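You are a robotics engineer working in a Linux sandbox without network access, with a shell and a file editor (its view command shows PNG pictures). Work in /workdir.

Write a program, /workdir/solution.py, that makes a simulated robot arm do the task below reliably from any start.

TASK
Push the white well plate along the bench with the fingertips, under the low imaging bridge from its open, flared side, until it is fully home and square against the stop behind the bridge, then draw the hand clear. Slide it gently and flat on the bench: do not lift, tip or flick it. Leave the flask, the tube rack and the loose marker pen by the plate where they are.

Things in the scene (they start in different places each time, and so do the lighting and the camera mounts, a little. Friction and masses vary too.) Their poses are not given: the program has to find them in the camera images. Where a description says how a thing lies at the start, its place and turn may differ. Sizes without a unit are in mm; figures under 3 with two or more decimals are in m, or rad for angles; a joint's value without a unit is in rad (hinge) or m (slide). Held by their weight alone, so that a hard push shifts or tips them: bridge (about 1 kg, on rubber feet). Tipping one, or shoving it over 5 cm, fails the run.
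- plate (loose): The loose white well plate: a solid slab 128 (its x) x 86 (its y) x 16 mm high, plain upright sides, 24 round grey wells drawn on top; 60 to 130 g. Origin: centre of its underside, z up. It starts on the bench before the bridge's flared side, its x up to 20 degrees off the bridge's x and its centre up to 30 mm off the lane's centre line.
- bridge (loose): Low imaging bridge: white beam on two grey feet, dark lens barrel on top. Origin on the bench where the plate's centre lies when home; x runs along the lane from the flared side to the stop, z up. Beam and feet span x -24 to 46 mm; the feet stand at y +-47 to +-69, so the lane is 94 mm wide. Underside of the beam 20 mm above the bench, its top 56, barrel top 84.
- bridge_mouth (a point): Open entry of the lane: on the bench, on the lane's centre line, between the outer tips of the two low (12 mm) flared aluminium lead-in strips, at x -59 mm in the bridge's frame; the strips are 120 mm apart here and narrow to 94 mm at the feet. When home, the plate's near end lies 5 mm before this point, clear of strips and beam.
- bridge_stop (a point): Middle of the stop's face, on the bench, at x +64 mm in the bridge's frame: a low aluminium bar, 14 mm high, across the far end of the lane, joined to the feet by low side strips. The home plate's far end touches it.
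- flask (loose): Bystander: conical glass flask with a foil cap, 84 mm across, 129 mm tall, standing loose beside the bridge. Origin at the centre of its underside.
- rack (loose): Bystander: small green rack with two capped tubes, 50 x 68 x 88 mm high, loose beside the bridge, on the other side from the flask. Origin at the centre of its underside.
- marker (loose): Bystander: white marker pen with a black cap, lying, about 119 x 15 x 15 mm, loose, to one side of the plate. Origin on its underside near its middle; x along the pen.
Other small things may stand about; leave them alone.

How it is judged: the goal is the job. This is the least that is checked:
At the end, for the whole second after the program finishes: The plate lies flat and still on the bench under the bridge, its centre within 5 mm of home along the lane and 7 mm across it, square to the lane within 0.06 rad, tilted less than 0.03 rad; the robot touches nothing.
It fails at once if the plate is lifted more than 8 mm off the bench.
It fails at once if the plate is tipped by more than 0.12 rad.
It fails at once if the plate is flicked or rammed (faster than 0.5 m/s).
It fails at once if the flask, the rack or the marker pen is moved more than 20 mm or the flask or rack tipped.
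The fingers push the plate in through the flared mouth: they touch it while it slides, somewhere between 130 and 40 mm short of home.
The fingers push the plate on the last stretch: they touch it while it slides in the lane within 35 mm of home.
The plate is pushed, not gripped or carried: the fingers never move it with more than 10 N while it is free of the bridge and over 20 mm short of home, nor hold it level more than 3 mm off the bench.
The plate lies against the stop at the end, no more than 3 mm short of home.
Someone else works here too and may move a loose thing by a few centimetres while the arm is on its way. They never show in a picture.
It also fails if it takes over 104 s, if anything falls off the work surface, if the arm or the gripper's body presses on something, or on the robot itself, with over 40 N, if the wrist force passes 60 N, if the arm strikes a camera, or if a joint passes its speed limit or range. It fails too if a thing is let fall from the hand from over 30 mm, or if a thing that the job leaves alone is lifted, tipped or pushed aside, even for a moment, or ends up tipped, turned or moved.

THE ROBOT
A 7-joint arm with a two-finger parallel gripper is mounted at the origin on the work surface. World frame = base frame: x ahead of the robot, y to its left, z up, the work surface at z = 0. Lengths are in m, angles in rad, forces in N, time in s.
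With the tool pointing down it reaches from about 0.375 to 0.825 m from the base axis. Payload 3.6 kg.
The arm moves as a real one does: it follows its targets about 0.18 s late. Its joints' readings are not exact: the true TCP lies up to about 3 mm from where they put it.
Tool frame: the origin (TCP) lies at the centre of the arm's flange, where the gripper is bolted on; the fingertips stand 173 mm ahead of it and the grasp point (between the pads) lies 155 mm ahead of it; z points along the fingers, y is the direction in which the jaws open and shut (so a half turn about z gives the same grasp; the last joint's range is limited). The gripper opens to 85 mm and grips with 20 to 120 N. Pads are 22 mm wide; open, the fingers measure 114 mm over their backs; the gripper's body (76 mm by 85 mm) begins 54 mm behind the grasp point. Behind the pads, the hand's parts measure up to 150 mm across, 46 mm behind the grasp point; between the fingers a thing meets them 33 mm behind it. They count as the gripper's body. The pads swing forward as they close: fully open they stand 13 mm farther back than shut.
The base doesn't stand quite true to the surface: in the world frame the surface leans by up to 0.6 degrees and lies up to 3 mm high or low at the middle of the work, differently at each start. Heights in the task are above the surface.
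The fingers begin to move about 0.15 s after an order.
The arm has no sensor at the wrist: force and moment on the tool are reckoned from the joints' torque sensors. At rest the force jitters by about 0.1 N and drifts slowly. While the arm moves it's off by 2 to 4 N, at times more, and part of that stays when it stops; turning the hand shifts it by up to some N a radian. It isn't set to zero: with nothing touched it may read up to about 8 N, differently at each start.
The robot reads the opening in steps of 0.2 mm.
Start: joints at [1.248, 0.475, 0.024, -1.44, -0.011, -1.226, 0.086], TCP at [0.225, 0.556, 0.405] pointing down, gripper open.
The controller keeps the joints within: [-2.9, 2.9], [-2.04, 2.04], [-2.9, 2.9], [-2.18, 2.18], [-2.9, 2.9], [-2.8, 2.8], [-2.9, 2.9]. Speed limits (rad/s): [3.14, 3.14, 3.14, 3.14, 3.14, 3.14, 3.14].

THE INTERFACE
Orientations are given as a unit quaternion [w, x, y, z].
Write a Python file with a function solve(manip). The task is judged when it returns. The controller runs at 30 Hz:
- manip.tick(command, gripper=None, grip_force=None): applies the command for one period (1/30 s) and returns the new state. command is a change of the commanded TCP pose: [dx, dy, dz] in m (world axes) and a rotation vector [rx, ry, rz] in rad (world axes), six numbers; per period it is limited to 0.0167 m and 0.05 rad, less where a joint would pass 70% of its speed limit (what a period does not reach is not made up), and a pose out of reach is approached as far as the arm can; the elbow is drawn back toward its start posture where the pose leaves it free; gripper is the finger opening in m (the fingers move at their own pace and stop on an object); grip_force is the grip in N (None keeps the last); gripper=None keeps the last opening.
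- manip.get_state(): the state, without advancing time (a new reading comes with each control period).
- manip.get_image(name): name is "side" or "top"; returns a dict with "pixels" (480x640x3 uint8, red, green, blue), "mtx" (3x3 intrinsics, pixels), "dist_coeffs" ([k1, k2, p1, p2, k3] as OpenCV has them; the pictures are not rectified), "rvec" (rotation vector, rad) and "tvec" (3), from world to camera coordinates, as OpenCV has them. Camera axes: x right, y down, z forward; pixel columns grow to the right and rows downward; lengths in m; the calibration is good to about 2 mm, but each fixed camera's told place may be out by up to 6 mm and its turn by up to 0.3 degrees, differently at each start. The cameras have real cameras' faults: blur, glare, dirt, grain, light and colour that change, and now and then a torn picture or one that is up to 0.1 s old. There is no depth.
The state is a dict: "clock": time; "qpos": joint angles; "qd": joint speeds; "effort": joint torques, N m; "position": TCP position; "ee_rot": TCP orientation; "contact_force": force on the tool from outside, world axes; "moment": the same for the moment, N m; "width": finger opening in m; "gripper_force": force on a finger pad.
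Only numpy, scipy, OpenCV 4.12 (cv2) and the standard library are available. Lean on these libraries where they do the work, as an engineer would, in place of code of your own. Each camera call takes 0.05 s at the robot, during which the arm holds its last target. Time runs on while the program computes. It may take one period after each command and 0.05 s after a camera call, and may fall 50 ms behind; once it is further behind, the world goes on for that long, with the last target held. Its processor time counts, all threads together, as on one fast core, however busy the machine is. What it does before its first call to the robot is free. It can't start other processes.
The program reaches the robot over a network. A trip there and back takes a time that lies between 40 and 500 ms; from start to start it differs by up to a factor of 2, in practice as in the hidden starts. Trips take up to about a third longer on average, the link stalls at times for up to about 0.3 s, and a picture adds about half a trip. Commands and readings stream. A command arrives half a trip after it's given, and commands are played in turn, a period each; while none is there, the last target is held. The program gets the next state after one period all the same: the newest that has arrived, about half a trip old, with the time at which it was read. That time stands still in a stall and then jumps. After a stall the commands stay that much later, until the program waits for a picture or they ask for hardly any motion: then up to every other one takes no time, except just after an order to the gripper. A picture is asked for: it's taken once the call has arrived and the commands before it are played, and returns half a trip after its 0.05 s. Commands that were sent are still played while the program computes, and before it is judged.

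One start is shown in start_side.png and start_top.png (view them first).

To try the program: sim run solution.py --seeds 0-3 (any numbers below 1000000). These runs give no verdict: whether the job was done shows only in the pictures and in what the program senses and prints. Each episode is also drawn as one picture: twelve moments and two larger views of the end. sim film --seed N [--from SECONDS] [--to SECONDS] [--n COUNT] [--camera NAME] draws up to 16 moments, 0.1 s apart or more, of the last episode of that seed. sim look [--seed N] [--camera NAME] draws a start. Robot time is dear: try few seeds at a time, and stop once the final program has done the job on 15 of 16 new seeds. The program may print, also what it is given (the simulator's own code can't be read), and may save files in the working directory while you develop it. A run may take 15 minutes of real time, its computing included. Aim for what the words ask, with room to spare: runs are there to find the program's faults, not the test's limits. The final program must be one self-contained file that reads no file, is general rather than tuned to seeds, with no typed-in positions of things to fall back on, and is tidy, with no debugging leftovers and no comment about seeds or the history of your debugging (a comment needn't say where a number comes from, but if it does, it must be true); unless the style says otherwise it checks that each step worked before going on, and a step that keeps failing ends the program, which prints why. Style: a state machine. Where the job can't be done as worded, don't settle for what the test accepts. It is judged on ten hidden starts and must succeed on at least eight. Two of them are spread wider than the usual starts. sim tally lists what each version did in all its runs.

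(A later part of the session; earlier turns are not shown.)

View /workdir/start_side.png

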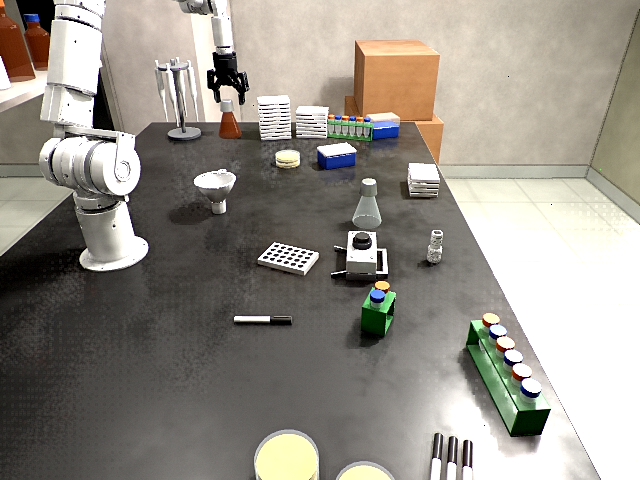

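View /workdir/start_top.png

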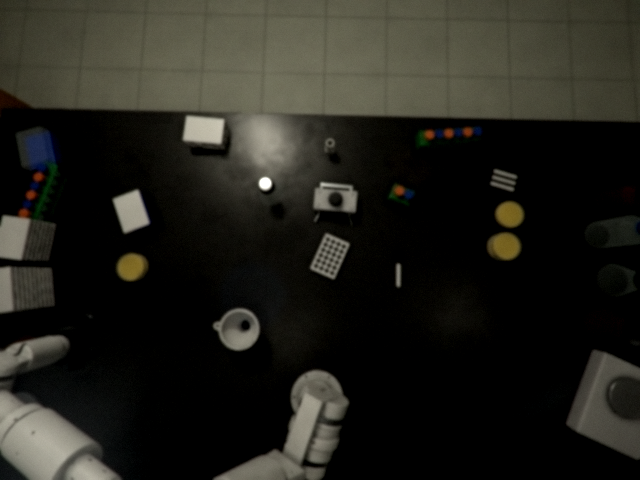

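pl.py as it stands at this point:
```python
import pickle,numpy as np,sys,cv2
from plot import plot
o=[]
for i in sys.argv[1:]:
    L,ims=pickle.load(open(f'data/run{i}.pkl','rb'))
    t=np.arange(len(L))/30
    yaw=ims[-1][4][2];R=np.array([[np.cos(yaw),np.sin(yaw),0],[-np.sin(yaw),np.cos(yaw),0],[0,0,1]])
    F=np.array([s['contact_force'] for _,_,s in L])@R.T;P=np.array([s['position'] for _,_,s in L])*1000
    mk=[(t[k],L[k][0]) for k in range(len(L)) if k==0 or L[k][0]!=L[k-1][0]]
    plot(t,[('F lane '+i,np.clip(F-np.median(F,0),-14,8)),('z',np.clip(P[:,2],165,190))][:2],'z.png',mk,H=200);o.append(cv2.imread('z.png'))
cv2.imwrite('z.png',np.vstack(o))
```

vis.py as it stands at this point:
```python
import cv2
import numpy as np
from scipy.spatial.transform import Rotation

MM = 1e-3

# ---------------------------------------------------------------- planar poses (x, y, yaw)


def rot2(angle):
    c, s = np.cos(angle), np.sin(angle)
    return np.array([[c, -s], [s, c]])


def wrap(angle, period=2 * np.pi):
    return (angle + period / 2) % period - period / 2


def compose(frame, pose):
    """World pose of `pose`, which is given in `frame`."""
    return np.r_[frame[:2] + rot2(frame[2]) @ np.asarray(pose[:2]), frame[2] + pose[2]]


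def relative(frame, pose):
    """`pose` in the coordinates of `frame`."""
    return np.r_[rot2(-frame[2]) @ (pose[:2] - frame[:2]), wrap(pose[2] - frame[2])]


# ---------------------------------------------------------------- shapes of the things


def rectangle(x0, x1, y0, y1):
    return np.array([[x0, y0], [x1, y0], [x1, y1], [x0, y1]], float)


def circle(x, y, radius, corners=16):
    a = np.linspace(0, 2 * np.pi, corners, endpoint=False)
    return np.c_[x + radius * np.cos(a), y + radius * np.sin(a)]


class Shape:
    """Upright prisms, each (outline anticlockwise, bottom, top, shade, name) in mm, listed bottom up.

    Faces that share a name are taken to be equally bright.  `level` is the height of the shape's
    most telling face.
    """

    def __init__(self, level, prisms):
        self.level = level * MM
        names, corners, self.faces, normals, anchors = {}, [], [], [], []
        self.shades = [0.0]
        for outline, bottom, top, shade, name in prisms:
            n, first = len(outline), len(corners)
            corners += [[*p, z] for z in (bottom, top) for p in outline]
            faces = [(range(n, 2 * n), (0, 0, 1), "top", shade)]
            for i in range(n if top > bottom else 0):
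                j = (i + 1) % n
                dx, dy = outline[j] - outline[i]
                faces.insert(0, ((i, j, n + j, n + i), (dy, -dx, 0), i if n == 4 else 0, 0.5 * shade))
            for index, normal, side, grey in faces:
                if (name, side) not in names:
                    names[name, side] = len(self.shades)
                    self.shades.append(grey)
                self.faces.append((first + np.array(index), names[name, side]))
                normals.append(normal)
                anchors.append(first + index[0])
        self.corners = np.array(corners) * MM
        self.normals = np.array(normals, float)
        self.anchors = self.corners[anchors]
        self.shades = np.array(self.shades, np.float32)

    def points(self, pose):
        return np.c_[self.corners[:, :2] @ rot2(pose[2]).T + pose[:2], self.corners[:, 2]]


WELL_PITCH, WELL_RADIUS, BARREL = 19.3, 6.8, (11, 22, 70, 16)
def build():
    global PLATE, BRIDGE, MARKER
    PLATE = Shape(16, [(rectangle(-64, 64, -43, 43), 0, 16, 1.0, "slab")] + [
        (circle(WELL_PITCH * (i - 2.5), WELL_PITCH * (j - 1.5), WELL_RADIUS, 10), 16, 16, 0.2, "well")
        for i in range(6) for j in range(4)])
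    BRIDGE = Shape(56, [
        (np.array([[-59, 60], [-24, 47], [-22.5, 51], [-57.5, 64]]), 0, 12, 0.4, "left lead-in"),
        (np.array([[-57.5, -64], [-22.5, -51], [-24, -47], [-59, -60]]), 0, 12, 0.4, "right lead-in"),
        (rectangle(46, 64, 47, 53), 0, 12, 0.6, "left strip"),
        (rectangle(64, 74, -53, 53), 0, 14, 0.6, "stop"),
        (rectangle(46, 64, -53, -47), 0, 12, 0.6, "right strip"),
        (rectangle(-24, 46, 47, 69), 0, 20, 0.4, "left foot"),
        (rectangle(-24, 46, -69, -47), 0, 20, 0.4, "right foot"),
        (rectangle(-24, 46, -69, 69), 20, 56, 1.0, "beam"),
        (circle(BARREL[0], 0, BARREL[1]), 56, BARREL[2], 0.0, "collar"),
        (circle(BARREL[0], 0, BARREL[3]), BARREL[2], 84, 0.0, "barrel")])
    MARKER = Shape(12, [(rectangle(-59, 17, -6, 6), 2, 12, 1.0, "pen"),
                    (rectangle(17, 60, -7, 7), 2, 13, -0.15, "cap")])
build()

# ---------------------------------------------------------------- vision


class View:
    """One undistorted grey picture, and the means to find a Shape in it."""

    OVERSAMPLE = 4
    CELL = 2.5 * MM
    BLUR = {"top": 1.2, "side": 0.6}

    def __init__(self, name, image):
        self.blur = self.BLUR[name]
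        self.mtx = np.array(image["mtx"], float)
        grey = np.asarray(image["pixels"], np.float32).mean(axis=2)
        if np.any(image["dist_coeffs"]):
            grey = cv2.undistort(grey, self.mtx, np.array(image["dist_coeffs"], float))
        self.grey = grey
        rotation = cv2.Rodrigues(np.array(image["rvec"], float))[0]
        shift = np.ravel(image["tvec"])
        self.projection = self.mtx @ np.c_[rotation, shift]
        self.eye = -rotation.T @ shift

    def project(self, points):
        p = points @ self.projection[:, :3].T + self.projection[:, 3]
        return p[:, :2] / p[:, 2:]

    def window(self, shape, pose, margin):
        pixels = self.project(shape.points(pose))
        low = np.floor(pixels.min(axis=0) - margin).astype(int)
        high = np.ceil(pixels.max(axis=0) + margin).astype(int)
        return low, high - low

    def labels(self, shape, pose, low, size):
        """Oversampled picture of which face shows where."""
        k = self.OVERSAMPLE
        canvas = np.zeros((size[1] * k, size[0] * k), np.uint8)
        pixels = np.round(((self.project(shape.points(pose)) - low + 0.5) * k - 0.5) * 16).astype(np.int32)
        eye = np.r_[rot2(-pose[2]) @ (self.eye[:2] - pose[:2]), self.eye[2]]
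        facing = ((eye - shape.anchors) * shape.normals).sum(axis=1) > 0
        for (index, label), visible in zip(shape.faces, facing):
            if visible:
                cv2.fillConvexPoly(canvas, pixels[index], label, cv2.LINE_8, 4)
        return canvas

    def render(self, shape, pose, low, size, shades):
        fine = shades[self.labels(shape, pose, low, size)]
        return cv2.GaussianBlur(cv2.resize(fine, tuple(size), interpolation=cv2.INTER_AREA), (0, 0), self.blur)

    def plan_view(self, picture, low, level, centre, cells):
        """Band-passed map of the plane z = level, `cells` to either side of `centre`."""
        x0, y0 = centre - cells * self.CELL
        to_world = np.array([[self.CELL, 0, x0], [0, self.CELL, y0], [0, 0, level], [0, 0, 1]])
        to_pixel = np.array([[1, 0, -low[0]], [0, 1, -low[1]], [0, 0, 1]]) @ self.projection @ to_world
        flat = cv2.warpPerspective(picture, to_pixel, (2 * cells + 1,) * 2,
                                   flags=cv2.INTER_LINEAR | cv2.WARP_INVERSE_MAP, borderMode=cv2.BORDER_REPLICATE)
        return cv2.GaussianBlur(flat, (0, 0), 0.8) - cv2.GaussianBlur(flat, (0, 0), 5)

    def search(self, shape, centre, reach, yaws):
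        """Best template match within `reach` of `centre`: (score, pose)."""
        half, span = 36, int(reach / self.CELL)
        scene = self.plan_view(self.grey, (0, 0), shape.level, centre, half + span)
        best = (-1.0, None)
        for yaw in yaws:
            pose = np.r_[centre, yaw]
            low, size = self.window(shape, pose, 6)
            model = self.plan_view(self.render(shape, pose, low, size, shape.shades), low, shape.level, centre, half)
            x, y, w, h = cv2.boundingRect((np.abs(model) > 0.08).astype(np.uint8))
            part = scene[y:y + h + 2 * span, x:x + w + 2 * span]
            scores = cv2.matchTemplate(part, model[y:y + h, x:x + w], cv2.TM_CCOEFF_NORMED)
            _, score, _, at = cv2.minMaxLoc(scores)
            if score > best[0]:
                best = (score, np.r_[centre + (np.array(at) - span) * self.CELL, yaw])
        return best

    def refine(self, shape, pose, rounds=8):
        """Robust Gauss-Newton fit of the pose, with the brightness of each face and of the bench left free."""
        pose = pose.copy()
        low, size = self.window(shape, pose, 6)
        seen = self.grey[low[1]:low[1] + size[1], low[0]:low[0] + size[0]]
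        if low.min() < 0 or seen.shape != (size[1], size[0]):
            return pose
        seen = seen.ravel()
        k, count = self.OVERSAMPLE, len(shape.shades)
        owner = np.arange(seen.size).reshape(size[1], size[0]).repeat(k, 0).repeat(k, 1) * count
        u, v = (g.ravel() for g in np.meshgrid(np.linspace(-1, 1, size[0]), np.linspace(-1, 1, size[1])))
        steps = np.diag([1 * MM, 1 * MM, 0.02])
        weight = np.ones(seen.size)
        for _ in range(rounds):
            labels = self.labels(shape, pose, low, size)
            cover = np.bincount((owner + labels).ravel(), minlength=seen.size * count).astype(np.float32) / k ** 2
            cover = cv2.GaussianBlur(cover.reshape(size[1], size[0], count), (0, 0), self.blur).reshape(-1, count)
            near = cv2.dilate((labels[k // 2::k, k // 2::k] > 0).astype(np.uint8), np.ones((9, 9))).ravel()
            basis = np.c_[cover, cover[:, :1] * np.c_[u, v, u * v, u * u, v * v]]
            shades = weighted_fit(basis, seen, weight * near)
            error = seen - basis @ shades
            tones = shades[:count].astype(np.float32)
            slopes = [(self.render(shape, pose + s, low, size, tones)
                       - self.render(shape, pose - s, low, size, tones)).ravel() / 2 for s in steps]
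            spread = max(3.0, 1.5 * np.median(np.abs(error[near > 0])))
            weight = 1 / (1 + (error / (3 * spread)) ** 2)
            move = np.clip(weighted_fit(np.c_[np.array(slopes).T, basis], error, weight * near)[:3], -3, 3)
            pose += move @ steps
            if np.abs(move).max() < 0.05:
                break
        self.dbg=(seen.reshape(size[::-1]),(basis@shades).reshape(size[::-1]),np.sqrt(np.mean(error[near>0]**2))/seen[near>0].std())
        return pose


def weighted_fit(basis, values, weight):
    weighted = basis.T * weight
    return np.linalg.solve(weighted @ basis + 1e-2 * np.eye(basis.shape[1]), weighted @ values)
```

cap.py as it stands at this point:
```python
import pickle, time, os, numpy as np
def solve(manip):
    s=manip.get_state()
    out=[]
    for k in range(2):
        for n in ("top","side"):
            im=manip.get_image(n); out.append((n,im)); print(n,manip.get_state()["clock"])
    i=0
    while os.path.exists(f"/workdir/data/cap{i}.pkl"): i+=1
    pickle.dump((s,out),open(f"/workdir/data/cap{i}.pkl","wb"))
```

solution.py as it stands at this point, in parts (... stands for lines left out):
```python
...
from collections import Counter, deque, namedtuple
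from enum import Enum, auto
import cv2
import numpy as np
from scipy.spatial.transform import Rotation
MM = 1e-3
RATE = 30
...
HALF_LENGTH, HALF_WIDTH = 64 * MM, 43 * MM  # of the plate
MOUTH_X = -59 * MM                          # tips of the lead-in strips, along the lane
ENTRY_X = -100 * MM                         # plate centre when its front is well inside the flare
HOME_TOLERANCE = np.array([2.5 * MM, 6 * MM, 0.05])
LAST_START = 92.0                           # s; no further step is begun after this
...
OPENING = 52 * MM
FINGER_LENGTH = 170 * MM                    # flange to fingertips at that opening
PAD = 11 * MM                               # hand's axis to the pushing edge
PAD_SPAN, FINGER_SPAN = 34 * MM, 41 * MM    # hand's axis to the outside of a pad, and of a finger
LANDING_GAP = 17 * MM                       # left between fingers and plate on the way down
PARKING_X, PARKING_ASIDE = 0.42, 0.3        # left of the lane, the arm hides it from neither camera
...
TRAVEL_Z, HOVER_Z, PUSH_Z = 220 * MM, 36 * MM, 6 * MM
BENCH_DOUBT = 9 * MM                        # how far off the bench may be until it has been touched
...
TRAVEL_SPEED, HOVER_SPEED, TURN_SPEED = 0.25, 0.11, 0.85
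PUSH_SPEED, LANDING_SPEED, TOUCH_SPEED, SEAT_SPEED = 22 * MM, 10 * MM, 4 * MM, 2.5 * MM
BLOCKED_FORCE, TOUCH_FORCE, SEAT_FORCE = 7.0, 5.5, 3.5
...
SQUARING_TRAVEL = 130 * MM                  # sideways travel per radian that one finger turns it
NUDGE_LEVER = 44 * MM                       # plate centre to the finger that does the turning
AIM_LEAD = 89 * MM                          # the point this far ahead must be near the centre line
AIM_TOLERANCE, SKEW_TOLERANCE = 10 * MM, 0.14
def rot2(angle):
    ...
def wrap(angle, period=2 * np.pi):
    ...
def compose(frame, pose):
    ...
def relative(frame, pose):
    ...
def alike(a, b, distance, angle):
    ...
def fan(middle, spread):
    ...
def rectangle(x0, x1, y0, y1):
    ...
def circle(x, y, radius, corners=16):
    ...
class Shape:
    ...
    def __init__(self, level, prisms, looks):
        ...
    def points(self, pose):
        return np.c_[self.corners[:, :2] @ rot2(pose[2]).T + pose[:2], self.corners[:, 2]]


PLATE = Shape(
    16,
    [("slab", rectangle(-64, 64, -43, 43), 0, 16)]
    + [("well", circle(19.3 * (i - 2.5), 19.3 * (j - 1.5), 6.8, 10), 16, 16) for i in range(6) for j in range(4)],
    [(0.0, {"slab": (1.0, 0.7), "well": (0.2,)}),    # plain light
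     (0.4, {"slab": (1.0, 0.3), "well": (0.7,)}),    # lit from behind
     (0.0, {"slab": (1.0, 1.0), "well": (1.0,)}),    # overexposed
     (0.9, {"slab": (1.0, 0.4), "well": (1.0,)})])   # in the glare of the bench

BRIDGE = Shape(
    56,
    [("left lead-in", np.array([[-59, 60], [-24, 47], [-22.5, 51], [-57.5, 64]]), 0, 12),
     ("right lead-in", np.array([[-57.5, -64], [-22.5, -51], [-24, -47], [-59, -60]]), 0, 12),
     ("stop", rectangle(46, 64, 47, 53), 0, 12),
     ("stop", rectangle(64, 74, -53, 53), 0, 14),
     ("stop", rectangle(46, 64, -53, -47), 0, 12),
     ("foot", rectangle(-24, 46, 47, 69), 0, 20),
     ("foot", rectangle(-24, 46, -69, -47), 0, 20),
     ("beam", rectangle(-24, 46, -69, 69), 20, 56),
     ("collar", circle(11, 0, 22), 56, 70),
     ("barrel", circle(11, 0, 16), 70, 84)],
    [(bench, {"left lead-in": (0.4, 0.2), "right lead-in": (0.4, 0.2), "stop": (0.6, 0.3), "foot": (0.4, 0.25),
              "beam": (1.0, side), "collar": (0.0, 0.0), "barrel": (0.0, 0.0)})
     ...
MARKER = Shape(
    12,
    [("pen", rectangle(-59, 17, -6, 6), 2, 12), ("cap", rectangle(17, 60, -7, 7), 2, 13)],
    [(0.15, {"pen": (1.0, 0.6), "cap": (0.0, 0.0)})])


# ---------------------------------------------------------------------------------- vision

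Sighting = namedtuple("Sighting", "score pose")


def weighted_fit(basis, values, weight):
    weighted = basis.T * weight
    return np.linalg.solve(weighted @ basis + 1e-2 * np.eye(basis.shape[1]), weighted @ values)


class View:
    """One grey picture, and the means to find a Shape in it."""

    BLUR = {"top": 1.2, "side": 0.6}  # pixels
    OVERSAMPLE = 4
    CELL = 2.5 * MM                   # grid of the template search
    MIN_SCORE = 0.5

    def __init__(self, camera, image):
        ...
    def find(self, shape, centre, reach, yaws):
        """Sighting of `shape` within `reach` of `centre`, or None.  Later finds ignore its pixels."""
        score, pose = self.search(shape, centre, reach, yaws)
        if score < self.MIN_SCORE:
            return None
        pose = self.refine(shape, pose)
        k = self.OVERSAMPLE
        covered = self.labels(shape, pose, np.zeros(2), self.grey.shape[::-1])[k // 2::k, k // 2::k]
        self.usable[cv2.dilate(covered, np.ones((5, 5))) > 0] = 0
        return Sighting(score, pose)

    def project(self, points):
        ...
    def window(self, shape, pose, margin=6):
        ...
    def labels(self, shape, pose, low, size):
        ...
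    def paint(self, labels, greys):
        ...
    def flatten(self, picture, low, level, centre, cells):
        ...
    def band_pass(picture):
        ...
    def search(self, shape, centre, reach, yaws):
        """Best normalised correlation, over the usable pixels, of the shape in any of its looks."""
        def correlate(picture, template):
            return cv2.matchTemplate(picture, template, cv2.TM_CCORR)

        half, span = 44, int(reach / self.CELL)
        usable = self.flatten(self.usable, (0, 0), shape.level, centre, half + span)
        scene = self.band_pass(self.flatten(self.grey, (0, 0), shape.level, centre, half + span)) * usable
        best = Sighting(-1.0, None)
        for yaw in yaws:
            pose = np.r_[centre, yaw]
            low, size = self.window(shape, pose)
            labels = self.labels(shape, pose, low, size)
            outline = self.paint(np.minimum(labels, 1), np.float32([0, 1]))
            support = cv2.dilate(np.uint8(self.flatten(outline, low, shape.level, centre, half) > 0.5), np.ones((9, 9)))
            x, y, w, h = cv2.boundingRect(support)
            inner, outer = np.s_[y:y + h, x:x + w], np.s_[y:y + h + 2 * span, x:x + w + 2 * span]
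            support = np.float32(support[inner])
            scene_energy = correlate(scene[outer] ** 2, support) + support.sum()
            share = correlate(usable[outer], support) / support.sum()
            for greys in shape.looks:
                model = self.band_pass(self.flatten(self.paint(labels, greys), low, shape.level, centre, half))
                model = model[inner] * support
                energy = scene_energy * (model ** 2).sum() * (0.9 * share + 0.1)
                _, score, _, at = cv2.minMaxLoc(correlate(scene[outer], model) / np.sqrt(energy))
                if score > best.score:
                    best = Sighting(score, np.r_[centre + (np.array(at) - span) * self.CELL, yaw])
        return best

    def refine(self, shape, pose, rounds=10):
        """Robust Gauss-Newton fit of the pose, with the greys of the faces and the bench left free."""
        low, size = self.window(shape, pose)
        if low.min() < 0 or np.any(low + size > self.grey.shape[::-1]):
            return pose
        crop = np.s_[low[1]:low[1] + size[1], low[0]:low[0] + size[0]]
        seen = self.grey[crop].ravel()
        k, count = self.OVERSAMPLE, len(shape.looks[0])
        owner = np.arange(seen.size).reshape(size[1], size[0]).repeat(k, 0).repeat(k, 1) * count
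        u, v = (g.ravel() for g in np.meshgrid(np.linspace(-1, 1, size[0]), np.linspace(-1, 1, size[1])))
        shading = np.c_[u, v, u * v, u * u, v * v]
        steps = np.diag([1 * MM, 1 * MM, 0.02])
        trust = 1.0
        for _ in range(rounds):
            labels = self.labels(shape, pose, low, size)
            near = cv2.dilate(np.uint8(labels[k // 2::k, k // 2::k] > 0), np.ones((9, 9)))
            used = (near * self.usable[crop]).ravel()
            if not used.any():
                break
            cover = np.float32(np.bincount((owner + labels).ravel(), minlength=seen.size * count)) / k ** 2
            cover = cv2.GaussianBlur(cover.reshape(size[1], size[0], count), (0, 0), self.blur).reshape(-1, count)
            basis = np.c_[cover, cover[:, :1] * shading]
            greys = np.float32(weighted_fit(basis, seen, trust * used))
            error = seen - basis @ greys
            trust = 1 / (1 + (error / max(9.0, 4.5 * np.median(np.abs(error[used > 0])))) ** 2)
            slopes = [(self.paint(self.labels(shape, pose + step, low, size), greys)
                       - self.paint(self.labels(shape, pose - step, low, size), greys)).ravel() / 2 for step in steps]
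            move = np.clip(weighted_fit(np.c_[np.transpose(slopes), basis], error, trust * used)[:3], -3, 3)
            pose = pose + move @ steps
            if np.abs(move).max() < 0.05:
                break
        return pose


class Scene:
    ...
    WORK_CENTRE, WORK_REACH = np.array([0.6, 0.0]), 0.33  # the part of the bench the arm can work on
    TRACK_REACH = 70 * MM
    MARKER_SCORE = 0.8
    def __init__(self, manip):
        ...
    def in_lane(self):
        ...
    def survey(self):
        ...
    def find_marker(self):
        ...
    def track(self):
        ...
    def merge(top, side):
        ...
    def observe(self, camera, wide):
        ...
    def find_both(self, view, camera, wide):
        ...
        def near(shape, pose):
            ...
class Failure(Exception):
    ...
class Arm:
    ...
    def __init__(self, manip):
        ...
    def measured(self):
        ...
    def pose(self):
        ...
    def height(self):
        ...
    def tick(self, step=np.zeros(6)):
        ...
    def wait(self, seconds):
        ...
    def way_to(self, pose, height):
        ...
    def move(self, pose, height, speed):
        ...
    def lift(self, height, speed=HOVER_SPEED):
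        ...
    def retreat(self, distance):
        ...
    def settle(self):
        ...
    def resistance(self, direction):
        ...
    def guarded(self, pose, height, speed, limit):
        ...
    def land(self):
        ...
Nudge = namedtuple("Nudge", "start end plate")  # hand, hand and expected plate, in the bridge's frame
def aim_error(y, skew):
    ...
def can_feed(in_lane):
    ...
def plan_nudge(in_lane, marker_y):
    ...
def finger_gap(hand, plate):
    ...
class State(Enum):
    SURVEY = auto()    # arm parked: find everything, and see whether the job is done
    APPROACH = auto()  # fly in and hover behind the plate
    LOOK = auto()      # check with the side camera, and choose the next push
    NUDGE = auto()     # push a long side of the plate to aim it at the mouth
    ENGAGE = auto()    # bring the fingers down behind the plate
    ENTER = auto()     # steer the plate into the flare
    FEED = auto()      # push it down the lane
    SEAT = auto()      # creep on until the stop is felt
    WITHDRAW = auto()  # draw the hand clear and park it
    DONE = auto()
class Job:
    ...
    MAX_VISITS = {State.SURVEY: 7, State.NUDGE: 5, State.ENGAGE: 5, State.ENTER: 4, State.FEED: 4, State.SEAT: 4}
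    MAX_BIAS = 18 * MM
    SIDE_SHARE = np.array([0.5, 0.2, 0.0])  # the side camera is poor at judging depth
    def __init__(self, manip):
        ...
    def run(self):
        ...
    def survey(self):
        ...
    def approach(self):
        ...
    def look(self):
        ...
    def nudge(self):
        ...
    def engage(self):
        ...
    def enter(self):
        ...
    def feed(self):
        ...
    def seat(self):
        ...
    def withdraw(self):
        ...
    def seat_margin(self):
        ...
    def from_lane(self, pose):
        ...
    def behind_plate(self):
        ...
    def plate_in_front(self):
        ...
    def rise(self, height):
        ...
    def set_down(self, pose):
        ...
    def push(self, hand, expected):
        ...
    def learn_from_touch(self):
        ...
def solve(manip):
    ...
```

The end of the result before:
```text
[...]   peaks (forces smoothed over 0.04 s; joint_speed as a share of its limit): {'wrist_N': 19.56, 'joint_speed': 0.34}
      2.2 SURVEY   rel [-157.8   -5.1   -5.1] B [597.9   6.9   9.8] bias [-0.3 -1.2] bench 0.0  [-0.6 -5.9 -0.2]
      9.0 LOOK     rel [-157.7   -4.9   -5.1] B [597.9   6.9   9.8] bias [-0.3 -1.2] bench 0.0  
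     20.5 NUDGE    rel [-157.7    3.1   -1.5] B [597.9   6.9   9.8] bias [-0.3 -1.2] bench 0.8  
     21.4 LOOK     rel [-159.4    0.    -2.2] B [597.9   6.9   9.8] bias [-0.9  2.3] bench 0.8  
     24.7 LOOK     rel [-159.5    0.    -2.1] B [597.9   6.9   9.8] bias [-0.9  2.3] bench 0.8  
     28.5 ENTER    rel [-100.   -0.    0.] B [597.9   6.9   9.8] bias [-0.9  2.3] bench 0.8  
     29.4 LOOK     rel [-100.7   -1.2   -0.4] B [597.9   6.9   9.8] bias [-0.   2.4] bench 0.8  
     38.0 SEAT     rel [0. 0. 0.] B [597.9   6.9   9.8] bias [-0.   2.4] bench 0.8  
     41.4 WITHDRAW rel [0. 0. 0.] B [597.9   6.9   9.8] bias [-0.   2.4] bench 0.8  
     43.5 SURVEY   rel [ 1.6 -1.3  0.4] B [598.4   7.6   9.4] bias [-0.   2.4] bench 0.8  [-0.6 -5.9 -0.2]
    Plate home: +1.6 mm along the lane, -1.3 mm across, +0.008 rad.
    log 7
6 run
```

```bash
cd /workdir; cat > ov.py <<'E'
import pickle,sys
from solution import *
def tile(n,im,b,p,off,z=4):
    v=View(n,im); o=off if n=='side' else 0
    c=v.project(np.array([[*compose(b+o,(-.06,0,0))[:2],.02]]))[0].astype(int); lo=c-[60,45]
    t=cv2.resize(im['pixels'][lo[1]:lo[1]+90,lo[0]:lo[0]+120,::-1],None,fx=z,fy=z,interpolation=cv2.INTER_CUBIC).copy()
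    for sh,ps,idx in((PLATE,p,slice(4,8)),(BRIDGE,b,slice(60,64))):
        if ps is not None: cv2.polylines(t,[((v.project(sh.points(ps+o)[idx])-lo+.5)*z).astype(np.int32)],True,(0,0,255))
    return t
if __name__=='__main__':
    T=[]
    for a in sys.argv[1:]:
        L,ims=pickle.load(open(f'data/run{a}.pkl','rb')); last=None;k=0
        for j,(tag,n,im,st,b,p,off) in enumerate(ims):
            if b is None or (last and last[0]==(tag,n) and st['clock']-last[1]<2.2): continue
            last=((tag,n),st['clock'])
            t=tile(n,im,b,p,off); cv2.putText(t,'%d %s %.0f'%(j,tag,st['clock']),(5,15),0,.5,(0,160,255),2);T.append(t);k+=1
            if k==8: break
    while len(T)%4:T.append(0*T[0])
    cv2.imwrite('z.png',np.vstack([np.hstack(T[i:i+4]) for i in range(0,len(T),4)]))
E
python3 pl.py 8 3 7; cp z.png z2.png; python3 ov.py 5 8
```

View /workdir/z.png

View /workdir/z2.png

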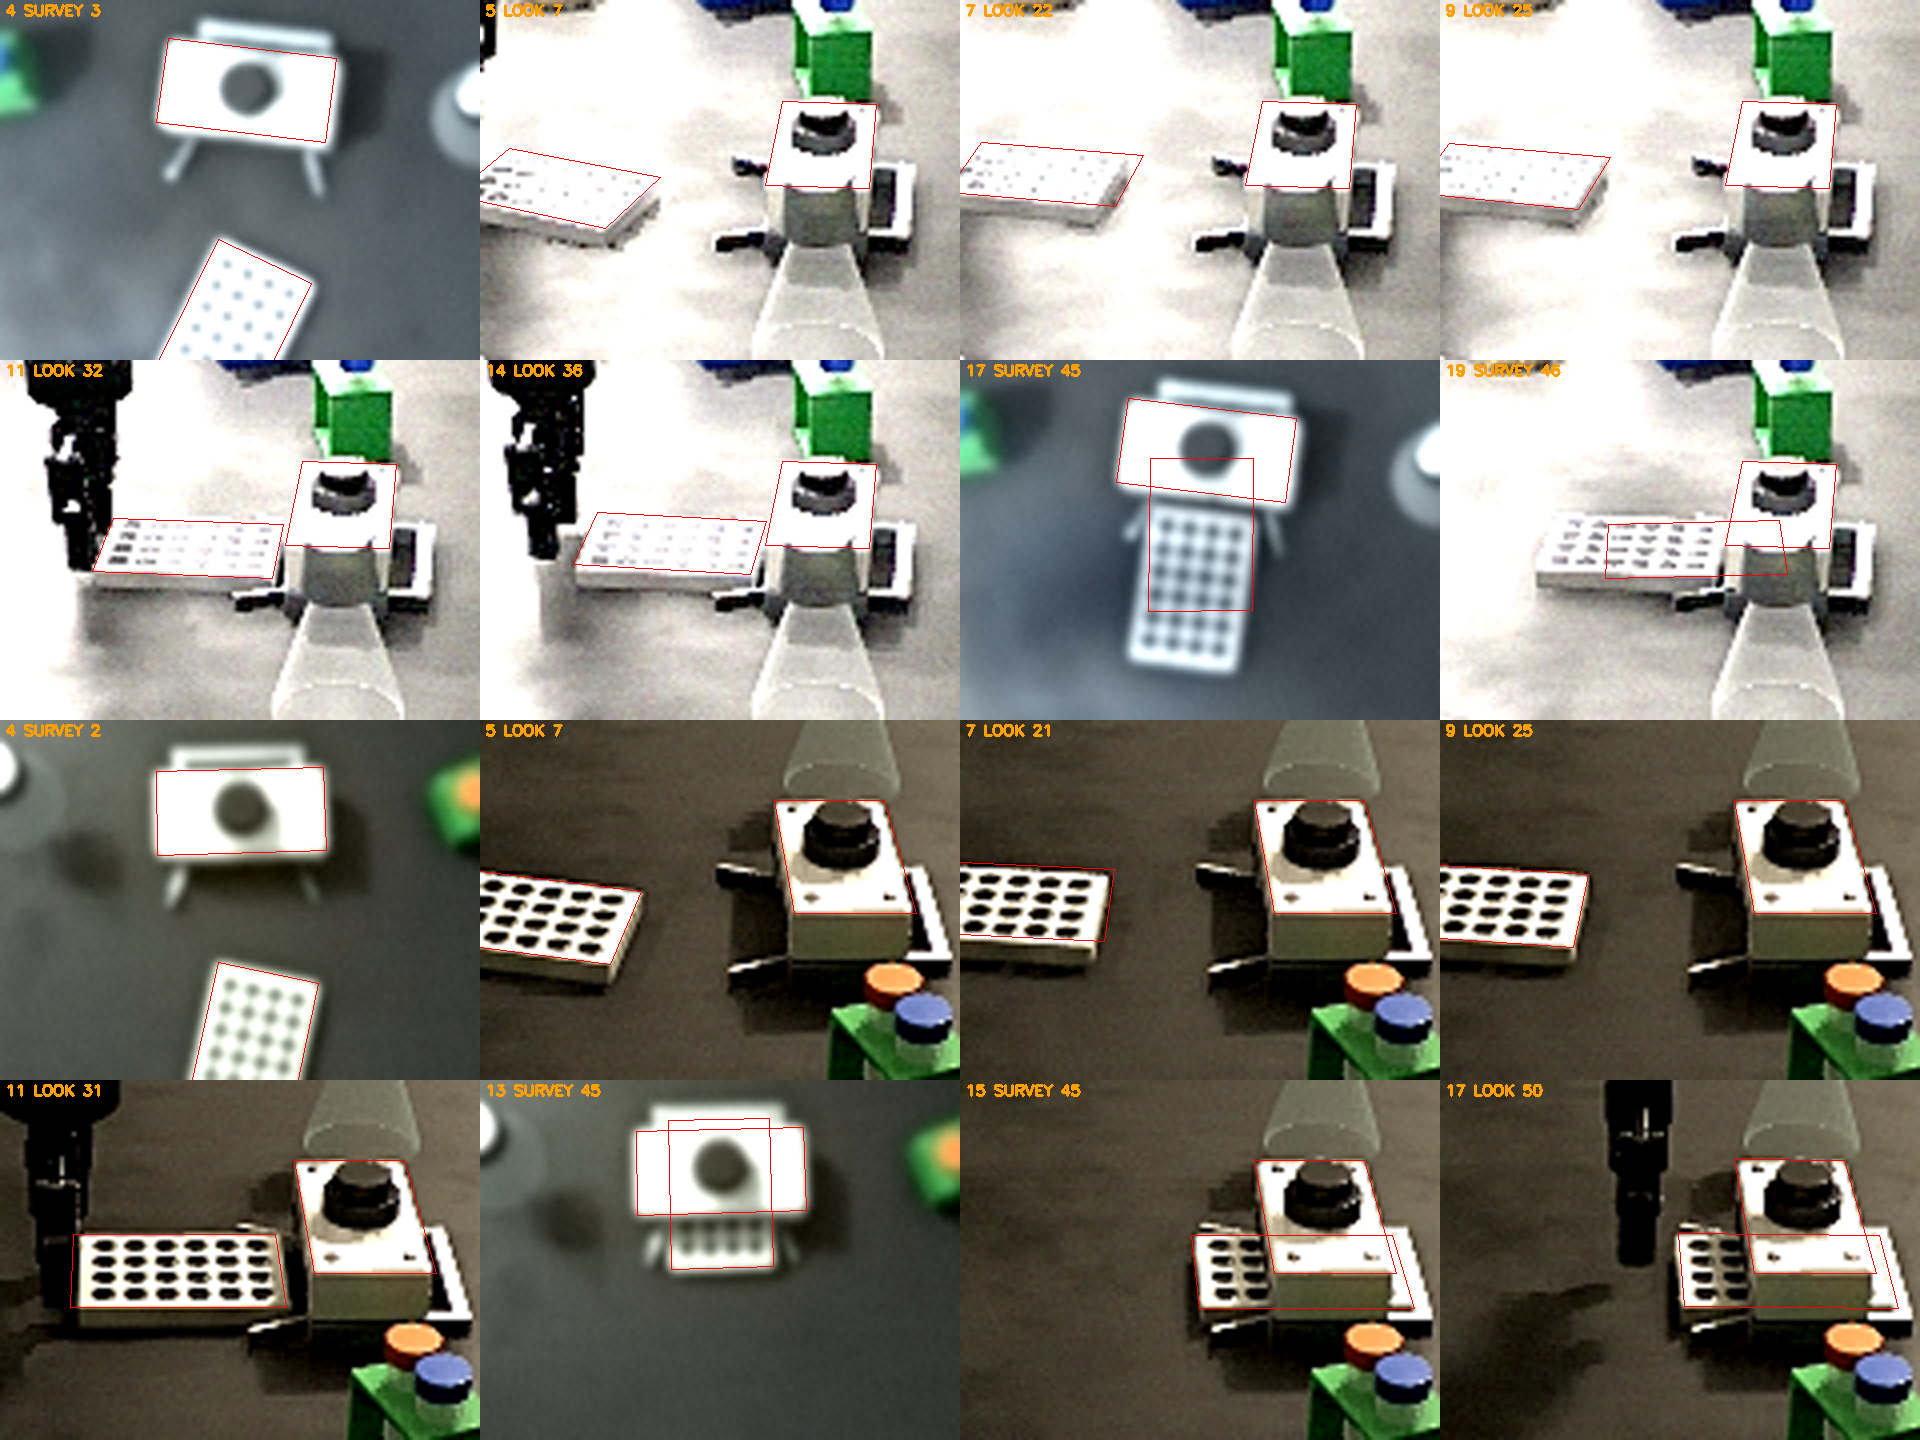

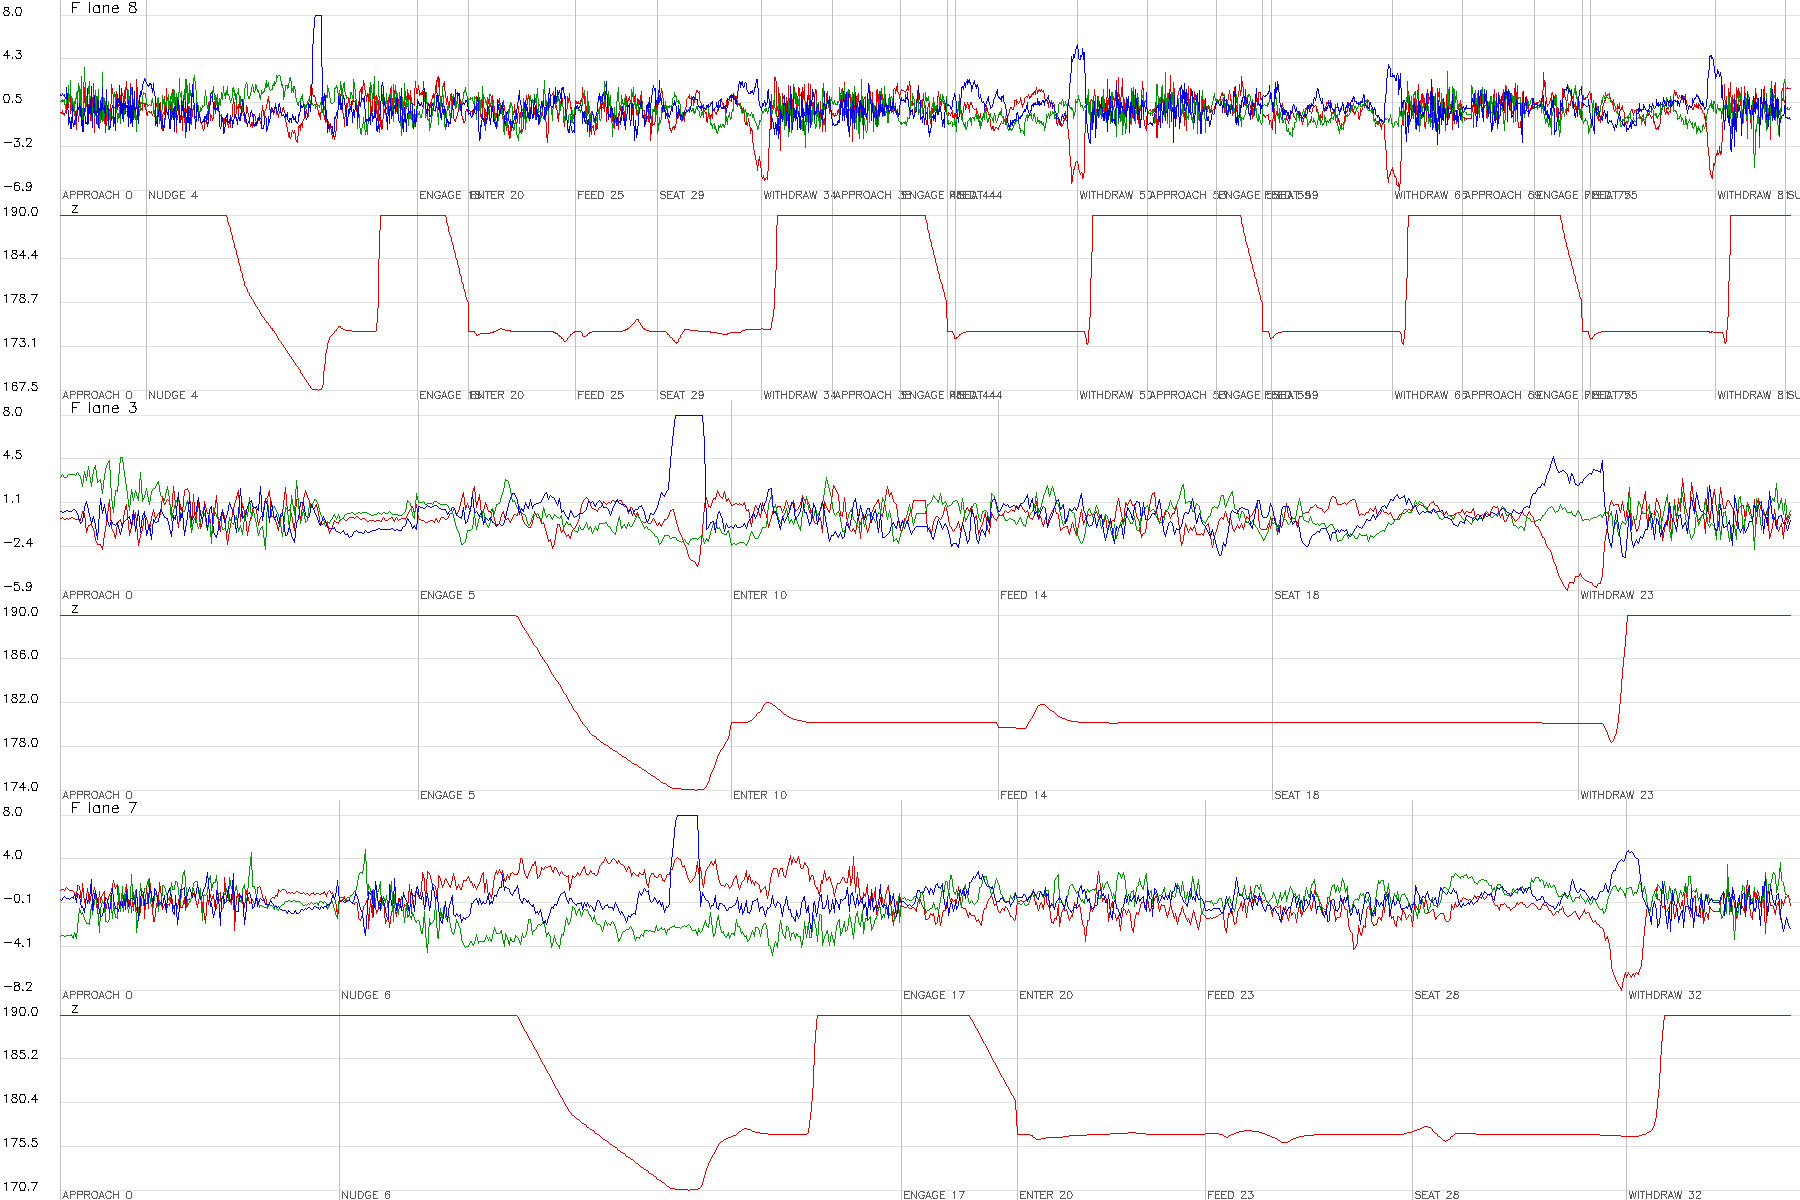

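```bash
cd /workdir; cat > t3.py <<'E'
import pickle,sys,glob
from solution import *
cv2.setNumThreads(1)
np.set_printoptions(precision=1,suppress=True,linewidth=200)
U=np.array([1000,1000,57.3])
for a in range(len(glob.glob('data/run*.pkl'))):
    L,ims=pickle.load(open(f'data/run{a}.pkl','rb'))
    out=[]
    for cam in('top','side'):
        c=[x for x in ims if x[1]==cam and x[0]=='SURVEY' and x[4] is not None and np.allclose(x[4],x[5])][:2]
        for tag,n,im,st,b,p,off in c:
            o=off if n=='side' else 0*off
            v=View(n,im);B=v.find(BRIDGE,(b+o)[:2],.07,fan(b[2],.42));P=v.find(PLATE,(p+o)[:2],.07,fan(b[2],.42))
            out.append('%s %.2f %s %s'%(n,B.score,P and '%.2f'%P.score,P and relative(B.pose,P.pose)*U))
    print(a,*out)
L,ims=pickle.load(open(f'data/run5.pkl','rb'))
for j,(tag,n,im,st,b,p,off) in enumerate(ims[:30]):
    if n=='side' and b is not None:
        if j>10:p=compose(b,(-.098,.004,-.01))
        v=View(n,im);B=v.find(BRIDGE,(b+off)[:2],.07,fan(b[2],.42))
        r=[v.search(PLATE,(p+off)[:2],q,fan(p[2],.42)) for q in(.012,.07)]
        print(j,[(round(x.score,2),relative(b+off,x.pose)*U) for x in r],relative(b+off,v.refine(PLATE,r[0].pose))*U)
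E
OMP_NUM_THREADS=1 python3 t3.py
```

```text
0 top 0.89 1.05 [ 1.3 -1.3 -0.8] top 0.89 1.05 [ 1.2 -1.4 -0.7] side 0.69 0.81 [1.1 1.4 0.7] side 0.69 0.81 [1.1 1.3 0.6]
1 top 0.83 0.93 [-2.4  0.4  0.2] top 0.82 0.93 [-2.4  0.3  0.5] side 0.65 0.91 [-0.3  0.8  1. ] side 0.65 0.91 [-0.3  0.8  1. ]
2 top 0.82 1.02 [ 1.   1.6 -0.9] top 0.82 1.02 [ 1.1  1.6 -0.8] side 0.54 0.84 [ 0.7 -0.4 -0.4] side 0.54 0.84 [ 0.8 -0.4 -0.4]
3 top 0.87 0.99 [ 0.5 -1.5 -0.1] top 0.87 1.00 [ 0.4 -1.6 -0.2] side 0.69 0.83 [ 0.9 -0.1 -0.4] side 0.70 0.83 [ 0.9 -0.3 -0.2]
4 top 0.80 0.96 [-8.5 -1.3 -0.1] top 0.82 1.00 [-0.7 -0.6 -0.3] side 0.66 0.92 [-0.3 -0.3  0.5] side 0.66 0.92 [-0.4 -0.2  0.7]
5
6 top 0.81 0.87 [0.4 0.9 0.3] top 0.81 0.88 [0.5 0.7 0. ] side 0.71 0.85 [ 0.1  3.7 -0.5] side 0.70 0.85 [ 0.1  3.9 -0.5]
7 top 0.83 0.97 [ 2.4 -1.6 -0.3] top 0.83 0.97 [ 2.2 -1.5  0. ] side 0.73 0.86 [ 1.  -1.1  1. ] side 0.73 0.86 [ 1.  -1.2  1.1]
8 top 0.84 1.02 [ 5.7 -0.1 -1.4] top 0.84 1.02 [ 5.9 -0.9 -1.9] side 0.70 0.85 [ 1.   0.9 -0.3] side 0.70 0.85 [ 1.1  0.7 -0.6]
5 [(0.56, array([-180.3,  -11.4,  -19.2])), (0.56, array([-180.3,  -11.4,  -19.2]))] [-180.7  -11.1  -18.7]
6 [(0.56, array([-180.3,  -11.4,  -19.2])), (0.56, array([-180.3,  -11.4,  -19.2]))] [-180.5  -11.4  -18.4]
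7 [(0.69, array([-189.8,   14.1,   -6.6])), (0.69, array([-189.8,   14.1,   -6.6]))] [-190.1   14.1   -7. ]
8 [(0.67, array([-189.8,   14.1,   -6.6])), (0.67, array([-189.8,   14.1,   -6.6]))] [-190.1   14.2   -6.9]
9 [(0.59, array([-190.1,   14.1,   -7.8])), (0.59, array([-190.1,   14.1,   -7.8]))] [-191.3   15.5   -7.3]
10 [(0.57, array([-190.1,   14.1,   -7.8])), (0.57, array([-190.1,   14.1,   -7.8]))] [-191.2   15.7   -7.5]
11 [(0.6, array([-100.1,    2.7,   -1.4])), (0.6, array([-100.1,    2.7,   -1.4]))] [-100.8    9.    -2.4]
12 [(0.58, array([-97.9,   5.4,  -1.4])), (0.58, array([-97.9,   5.4,  -1.4]))] [-99.6   9.3  -2.1]
13 [(0.58, array([-97.9,   5.4,  -1.4])), (0.58, array([-97.9,   5.4,  -1.4]))] [-99.5   9.1  -2. ]
14 [(0.53, array([-97.6,   3. ,  -1.4])), (0.57, array([-42.4,   4.4,   4.6]))] [-99.2   3.    0.2]
15 [(0.52, array([-97.6,   3. ,  -1.4])), (0.57, array([-42.4,   4.4,   4.6]))] [-99.5   4.   -0.1]
16 [(0.53, array([-97.6,   3. ,  -1.4])), (0.56, array([-42.4,   4.4,   4.6]))] [-99.2   4.   -0.1]
19 [(0.59, array([-97.9,   5.4,  -1.4])), (0.61, array([-77.8,   5.3,  -1.4]))] [-98.1   6.1  -1. ]
20 [(0.59, array([-97.9,   5.4,  -1.4])), (0.61, array([-77.8,   5.3,  -1.4]))] [-98.2   6.1  -0.9]
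21 [(0.54, array([-97.9,   5.4,  -1.4])), (0.56, array([-42.4,   4.4,   4.6]))] [-99.1   0.4   2.7]
22 [(0.54, array([-97.9,   5.4,  -1.4])), (0.55, array([-39.9,   4.6,   4.6]))] [-99.4   0.4   2.8]
23 [(0.54, array([-97.9,   5.4,  -1.4])), (0.56, array([-39.9,   4.6,   4.6]))] [-99.2   0.5   2.6]
26 [(0.59, array([-97.9,   5.4,  -1.4])), (0.61, array([-78.1,   7.8,  -1.4]))] [-98.1   6.6  -0.9]
27 [(0.59, array([-97.9,   5.4,  -1.4])), (0.6, array([-78.1,   7.8,  -1.4]))] [-98.1   6.6  -0.9]
28 [(0.54, array([-97.9,   5.4,  -1.4])), (0.55, array([-39.9,   4.6,   4.6]))] [-99.2   0.1   3.2]
29 [(0.55, array([-99.8,   0.2,   4.6])), (0.57, array([-42.4,   4.4,   4.6]))] [-100.8   -1.9    5.6]
```

```bash
cd /workdir; python3 - <<'E'
s=open('solution.py').read()
def rep(a,b):
    global s
    assert s.count(a)==1,a
    s=s.replace(a,b)
rep('''def weighted_fit(basis, values, weight):
    weighted = basis.T * weight
    return np.linalg.solve(weighted @ basis + 1e-2 * np.eye(basis.shape[1]), weighted @ values)
''','''def ridge_fit(basis, values, weight, ridge):
    weighted = basis.T * weight
    return np.linalg.solve(weighted @ basis + np.diag(ridge + 1e-3), weighted @ values)
''')
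rep('''    MIN_SCORE = 0.5
''','''    MIN_SCORE = 0.45
    LOOK_WEIGHT = 5.0                 # pixels' worth of belief that a face has the grey its look gives it
''')
rep("score, pose = self.search(","score, pose, look = self.search(")
rep("pose = self.refine(shape, pose)","pose = self.refine(shape, pose, look)")
rep('''        """Best normalised correlation, over the usable pixels, of the shape in any of its looks."""''',
'''        """(score, pose, look) of the best normalised correlation over the usable pixels."""''')
rep("best = Sighting(-1.0, None)","best = (-1.0, None, None)")
rep('''            share = correlate(usable[outer], support) / support.sum()
            for greys in shape.looks:
                model = self.band_pass(self.flatten(self.paint(labels, greys), low, shape.level, centre, half))
                model = model[inner] * support
                energy = scene_energy * (model ** 2).sum() * (0.9 * share + 0.1)
''','''            for look in shape.looks:
                model = self.band_pass(self.flatten(self.paint(labels, look), low, shape.level, centre, half))
                model = model[inner] * support
                # Hidden parts count a little against a match, or it would pay to hide.
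                energy = scene_energy * correlate(0.75 * usable[outer] + 0.25, model ** 2)
''')
rep('''                if score > best.score:
                    best = Sighting(score, np.r_[centre + (np.array(at) - span) * self.CELL, yaw])''','''                if score > best[0]:
                    best = (score, np.r_[centre + (np.array(at) - span) * self.CELL, yaw], look)''')
rep('''def refine(self, shape, pose, rounds=10):
        """Robust Gauss-Newton fit of the pose, with the greys of the faces and the bench left free."""''','''def refine(self, shape, pose, look, rounds=10):
        """Robust Gauss-Newton fit of the pose, in which the greys may depart from the look."""''')
rep("self.OVERSAMPLE, len(shape.looks[0])","self.OVERSAMPLE, len(look)")
rep('''        trust = 1.0
''','''        palette = np.c_[np.eye(count), look, np.ones(count)]
        ridge = np.r_[np.full(count, self.LOOK_WEIGHT), np.zeros(2 + shading.shape[1])]
        trust = 1.0
''')
rep('''            basis = np.c_[cover, cover[:, :1] * shading]
            greys = np.float32(weighted_fit(basis, seen, trust * used))
            error = seen - basis @ greys
''','''            basis = np.c_[cover @ palette, cover[:, :1] * shading]
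            lighting = ridge_fit(basis, seen, trust * used, ridge)
            greys = np.float32(palette @ lighting[:count + 2])
            error = seen - basis @ lighting
''')
rep('''            move = np.clip(weighted_fit(np.c_[np.transpose(slopes), basis], error, trust * used)[:3], -3, 3)
''','''            joint = ridge_fit(np.c_[np.transpose(slopes), basis], seen, trust * used, np.r_[np.zeros(3), ridge])
            move = np.clip(joint[:3], -3, 3)
''')
rep('''     (0.0, {"slab": (1.0, 1.0), "well": (1.0,)}),    # overexposed
''','''     (0.0, {"slab": (1.0, 1.0), "well": (1.0,)}),    # overexposed
     (0.5, {"slab": (1.0, 0.4), "well": (0.85,)}),   # at the edge of the bench's glare
''')
rep("# in the glare of the bench","# in the middle of it")
open('solution.py','w').write(s)
s=open('t3.py').read()
s=s.replace("(round(x.score,2),relative(b+off,x.pose)*U)","(round(x[0],2),relative(b+off,x[1])*U)").replace("r[0].pose","*r[0][1:]")
open('t3.py','w').write(s)
E
cat > t4.py <<'E'
import pickle,sys,glob
from solution import *
cv2.setNumThreads(1)
np.set_printoptions(precision=1,suppress=True,linewidth=200)
U=np.array([1000,1000,57.3]);res=pickle.load(open('res.pkl','rb'))
cases=[]
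for i in range(20):
    s,o=pickle.load(open(f'data/cap{i}.pkl','rb'));cases.append((0,[(n,im,res[i][0],res[i][1]) for n,im in o[:2]]))
for a in range(len(glob.glob('data/run*.pkl'))):
    L,ims=pickle.load(open(f'data/run{a}.pkl','rb'))
    c=[[(x[1],x[2],x[4],x[5]) for x in ims if x[1]==cam and x[0]=='SURVEY' and x[4] is not None and np.allclose(x[4],x[5])][:1] for cam in('top','side')]
    if c[0]:cases.append((1,c[0]+c[1]))
for lw in map(float,sys.argv[1:]):
    View.LOOK_WEIGHT=lw;R=[[],[]]
    for k,c in cases:
        r=[]
        for n,im,b,p in c:
            v=View(n,im);B=v.find(BRIDGE,b[:2],.04,fan(b[2],.11));P=v.find(PLATE,p[:2],.04,fan(p[2],.11));r.append(np.r_[relative(B.pose,P.pose)*U,B.score*100,P.score*100])
        R[k].append(r)
    a,b=map(np.array,R);d=(a[:,0]-a[:,1])[:,:3]
    print(lw,'start top-side mean',d.mean(0),'sd',d.std(0),'max',abs(d).max(0),'minscores',a[...,3:].min(0).ravel(),b[...,3:].min(0).ravel());print('  home top x',b[:,0,0],'side x',b[:,1,0],'\n  yaw',b[:,0,2],b[:,1,2])
E
export OMP_NUM_THREADS=1; python3 t4.py 0.01 2 8 30 100;python3 t3.py | tail -22
```

```text
0.01 start top-side mean [-0.9 -0.8  0.2] sd [2.1 2.7 0.8] max [4.7 6.6 2.1] minscores [71.9 60.8 56.6 74.4] [79.7 72.9 53.7 64.7]
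  home top x [ 1.2 -2.4  1.2  0.8 -4.3  0.   2.1  5.7] side x [ 0.9 -0.3  0.7  0.7 -0.2  0.1  1.   1.1] 
  yaw [-0.7  0.3 -1.1  0.5  0.6  0.4 -0.3 -1.2] [ 0.7  0.9 -0.4 -0.5  0.5 -0.6  1.  -0.7]
2.0 start top-side mean [-0.9 -0.9  0.2] sd [2.  2.7 1. ] max [4.7 6.5 2.8] minscores [71.9 60.8 56.6 74.4] [79.7 72.9 53.7 64.7]
  home top x [-0.8 -3.1  0.4 -0.2 -3.3 -1.3  0.6  6.8] side x [ 1.1 -0.4  0.8  0.4 -0.3  0.   0.8  0.8] 
  yaw [-0.9 -0.  -0.8 -0.4 -0.3  0.3  0.1  0.6] [ 0.5  1.3 -0.4 -1.   0.5 -0.5  1.   0.2]
8.0 start top-side mean [-0.9 -1.   0.3] sd [2.1 2.7 1. ] max [4.8 6.6 2.7] minscores [71.9 60.8 56.6 74.4] [79.7 72.8 53.7 64.8]
  home top x [-1.  -2.4 -0.3 -0.  -8.1 -3.2  0.2 -2.5] side x [ 1.  -0.6  0.9  0.3 -0.3 -0.2  0.6  0.8] 
  yaw [-0.9 -0.3 -0.7 -0.4 -0.7  0.1 -0.3 -0.5] [ 0.7  0.9 -0.7 -0.7  0.6 -0.2  0.9 -0.1]
30.0 start top-side mean [-0.9 -0.8  0.3] sd [2.2 2.7 1.1] max [5.  7.  3.6] minscores [71.9 60.8 56.6 74.4] [79.7 71.2 53.7 63.9]
  home top x [-1.2 -1.6 -1.2  0.1 -6.9 -4.2  0.3 -9.1] side x [ 0.9 -0.5  0.9  0.4 -0.1 -0.3  0.6  0.4] 
  yaw [-0.3 -0.2 -0.3 -0.2 -0.2  0.3 -0.2  1.1] [ 0.8  0.9 -0.8 -0.4  0.4 -0.1  1.1 -0.1]
100.0 start top-side mean [-0.9 -0.4  0.2] sd [2.3 3.  1. ] max [5.1 6.2 2.6] minscores [71.9 60.8 56.6 74.4] [79.7 70.5 53.7 63.8]
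  home top x [-0.9 -1.1 -1.6  0.2 -7.  -4.6  0.5 -2.6] side x [ 1.  -0.2  0.7  0.4  0.3 -0.5  0.6  0.3] 
  yaw [-0.  -0.6 -0.4 -0.2 -0.1  0.3 -0.2 -0.2] [ 1.   0.8 -0.6 -0.3  0.3  0.3  1.  -0.6]
8 top 0.84 0.73 [6.1 0.9 0.6] top 0.84 0.73 [ 5.2  0.2 -1.3] side 0.70 0.67 [ 0.8  1.  -0. ] side 0.70 0.66 [0.8 1.2 0.2]
5 [(0.56, array([-180.3,  -11.4,  -19.2])), (0.56, array([-180.3,  -11.4,  -19.2]))] [-180.5  -12.4  -17.2]
6 [(0.56, array([-180.3,  -11.4,  -19.2])), (0.56, array([-180.3,  -11.4,  -19.2]))] [-180.6  -11.3  -18.7]
7 [(0.69, array([-189.8,   14.1,   -6.6])), (0.69, array([-189.8,   14.1,   -6.6]))] [-190.1   14.1   -7. ]
8 [(0.67, array([-189.8,   14.1,   -6.6])), (0.67, array([-189.8,   14.1,   -6.6]))] [-190.1   14.2   -7. ]
9 [(0.59, array([-190.1,   14.1,   -7.8])), (0.59, array([-190.1,   14.1,   -7.8]))] [-191.    15.3   -7. ]
10 [(0.57, array([-190.1,   14.1,   -7.8])), (0.57, array([-190.1,   14.1,   -7.8]))] [-191.1   15.5   -7.5]
11 [(0.6, array([-100.1,    2.7,   -1.4])), (0.6, array([-100.1,    2.7,   -1.4]))] [-100.1    6.6   -2.2]
12 [(0.57, array([-97.9,   5.4,  -1.4])), (0.59, array([-100.9,   30.3,   -1.4]))] [-99.    6.7  -1.7]
13 [(0.58, array([-97.9,   5.4,  -1.4])), (0.58, array([-100.9,   30.3,   -1.4]))] [-98.9   6.8  -1.8]
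14 [(0.53, array([-97.6,   3. ,  -1.4])), (0.54, array([-44.9,   4.1,   4.6]))] [-98.9   3.1   0.1]
15 [(0.52, array([-97.6,   3. ,  -1.4])), (0.53, array([-42.4,   4.4,   4.6]))] [-99.2   3.9   0. ]
16 [(0.52, array([-97.6,   3. ,  -1.4])), (0.52, array([-97.6,   3. ,  -1.4]))] [-99.1   3.9  -0. ]
19 [(0.59, array([-97.9,   5.4,  -1.4])), (0.6, array([-77.8,   5.3,  -1.4]))] [-98.1   6.   -0.8]
20 [(0.58, array([-97.9,   5.4,  -1.4])), (0.6, array([-77.8,   5.3,  -1.4]))] [-98.1   6.   -0.8]
21 [(0.53, array([-97.4,   0.5,  -1.4])), (0.54, array([-77.5,   2.8,  -1.4]))] [-100.1   -0.7    4.5]
22 [(0.53, array([-97.4,   0.5,  -1.4])), (0.53, array([-77.5,   2.8,  -1.4]))] [-100.1   -1.1    4.5]
23 [(0.54, array([-97.4,   0.5,  -1.4])), (0.54, array([-77.5,   2.8,  -1.4]))] [-99.5  -0.8   4.1]
26 [(0.58, array([-97.9,   5.4,  -1.4])), (0.6, array([-78.1,   7.8,  -1.4]))] [-98.1   6.5  -0.9]
27 [(0.59, array([-97.9,   5.4,  -1.4])), (0.6, array([-78.1,   7.8,  -1.4]))] [-98.1   6.5  -0.9]
28 [(0.54, array([-97.4,   0.5,  -1.4])), (0.54, array([-97.4,   0.5,  -1.4]))] [-100.2   -1.6    4.6]
29 [(0.55, array([-97.4,   0.5,  -1.4])), (0.55, array([-97.4,   0.5,  -1.4]))] [-100.    -1.1    4.4]
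```

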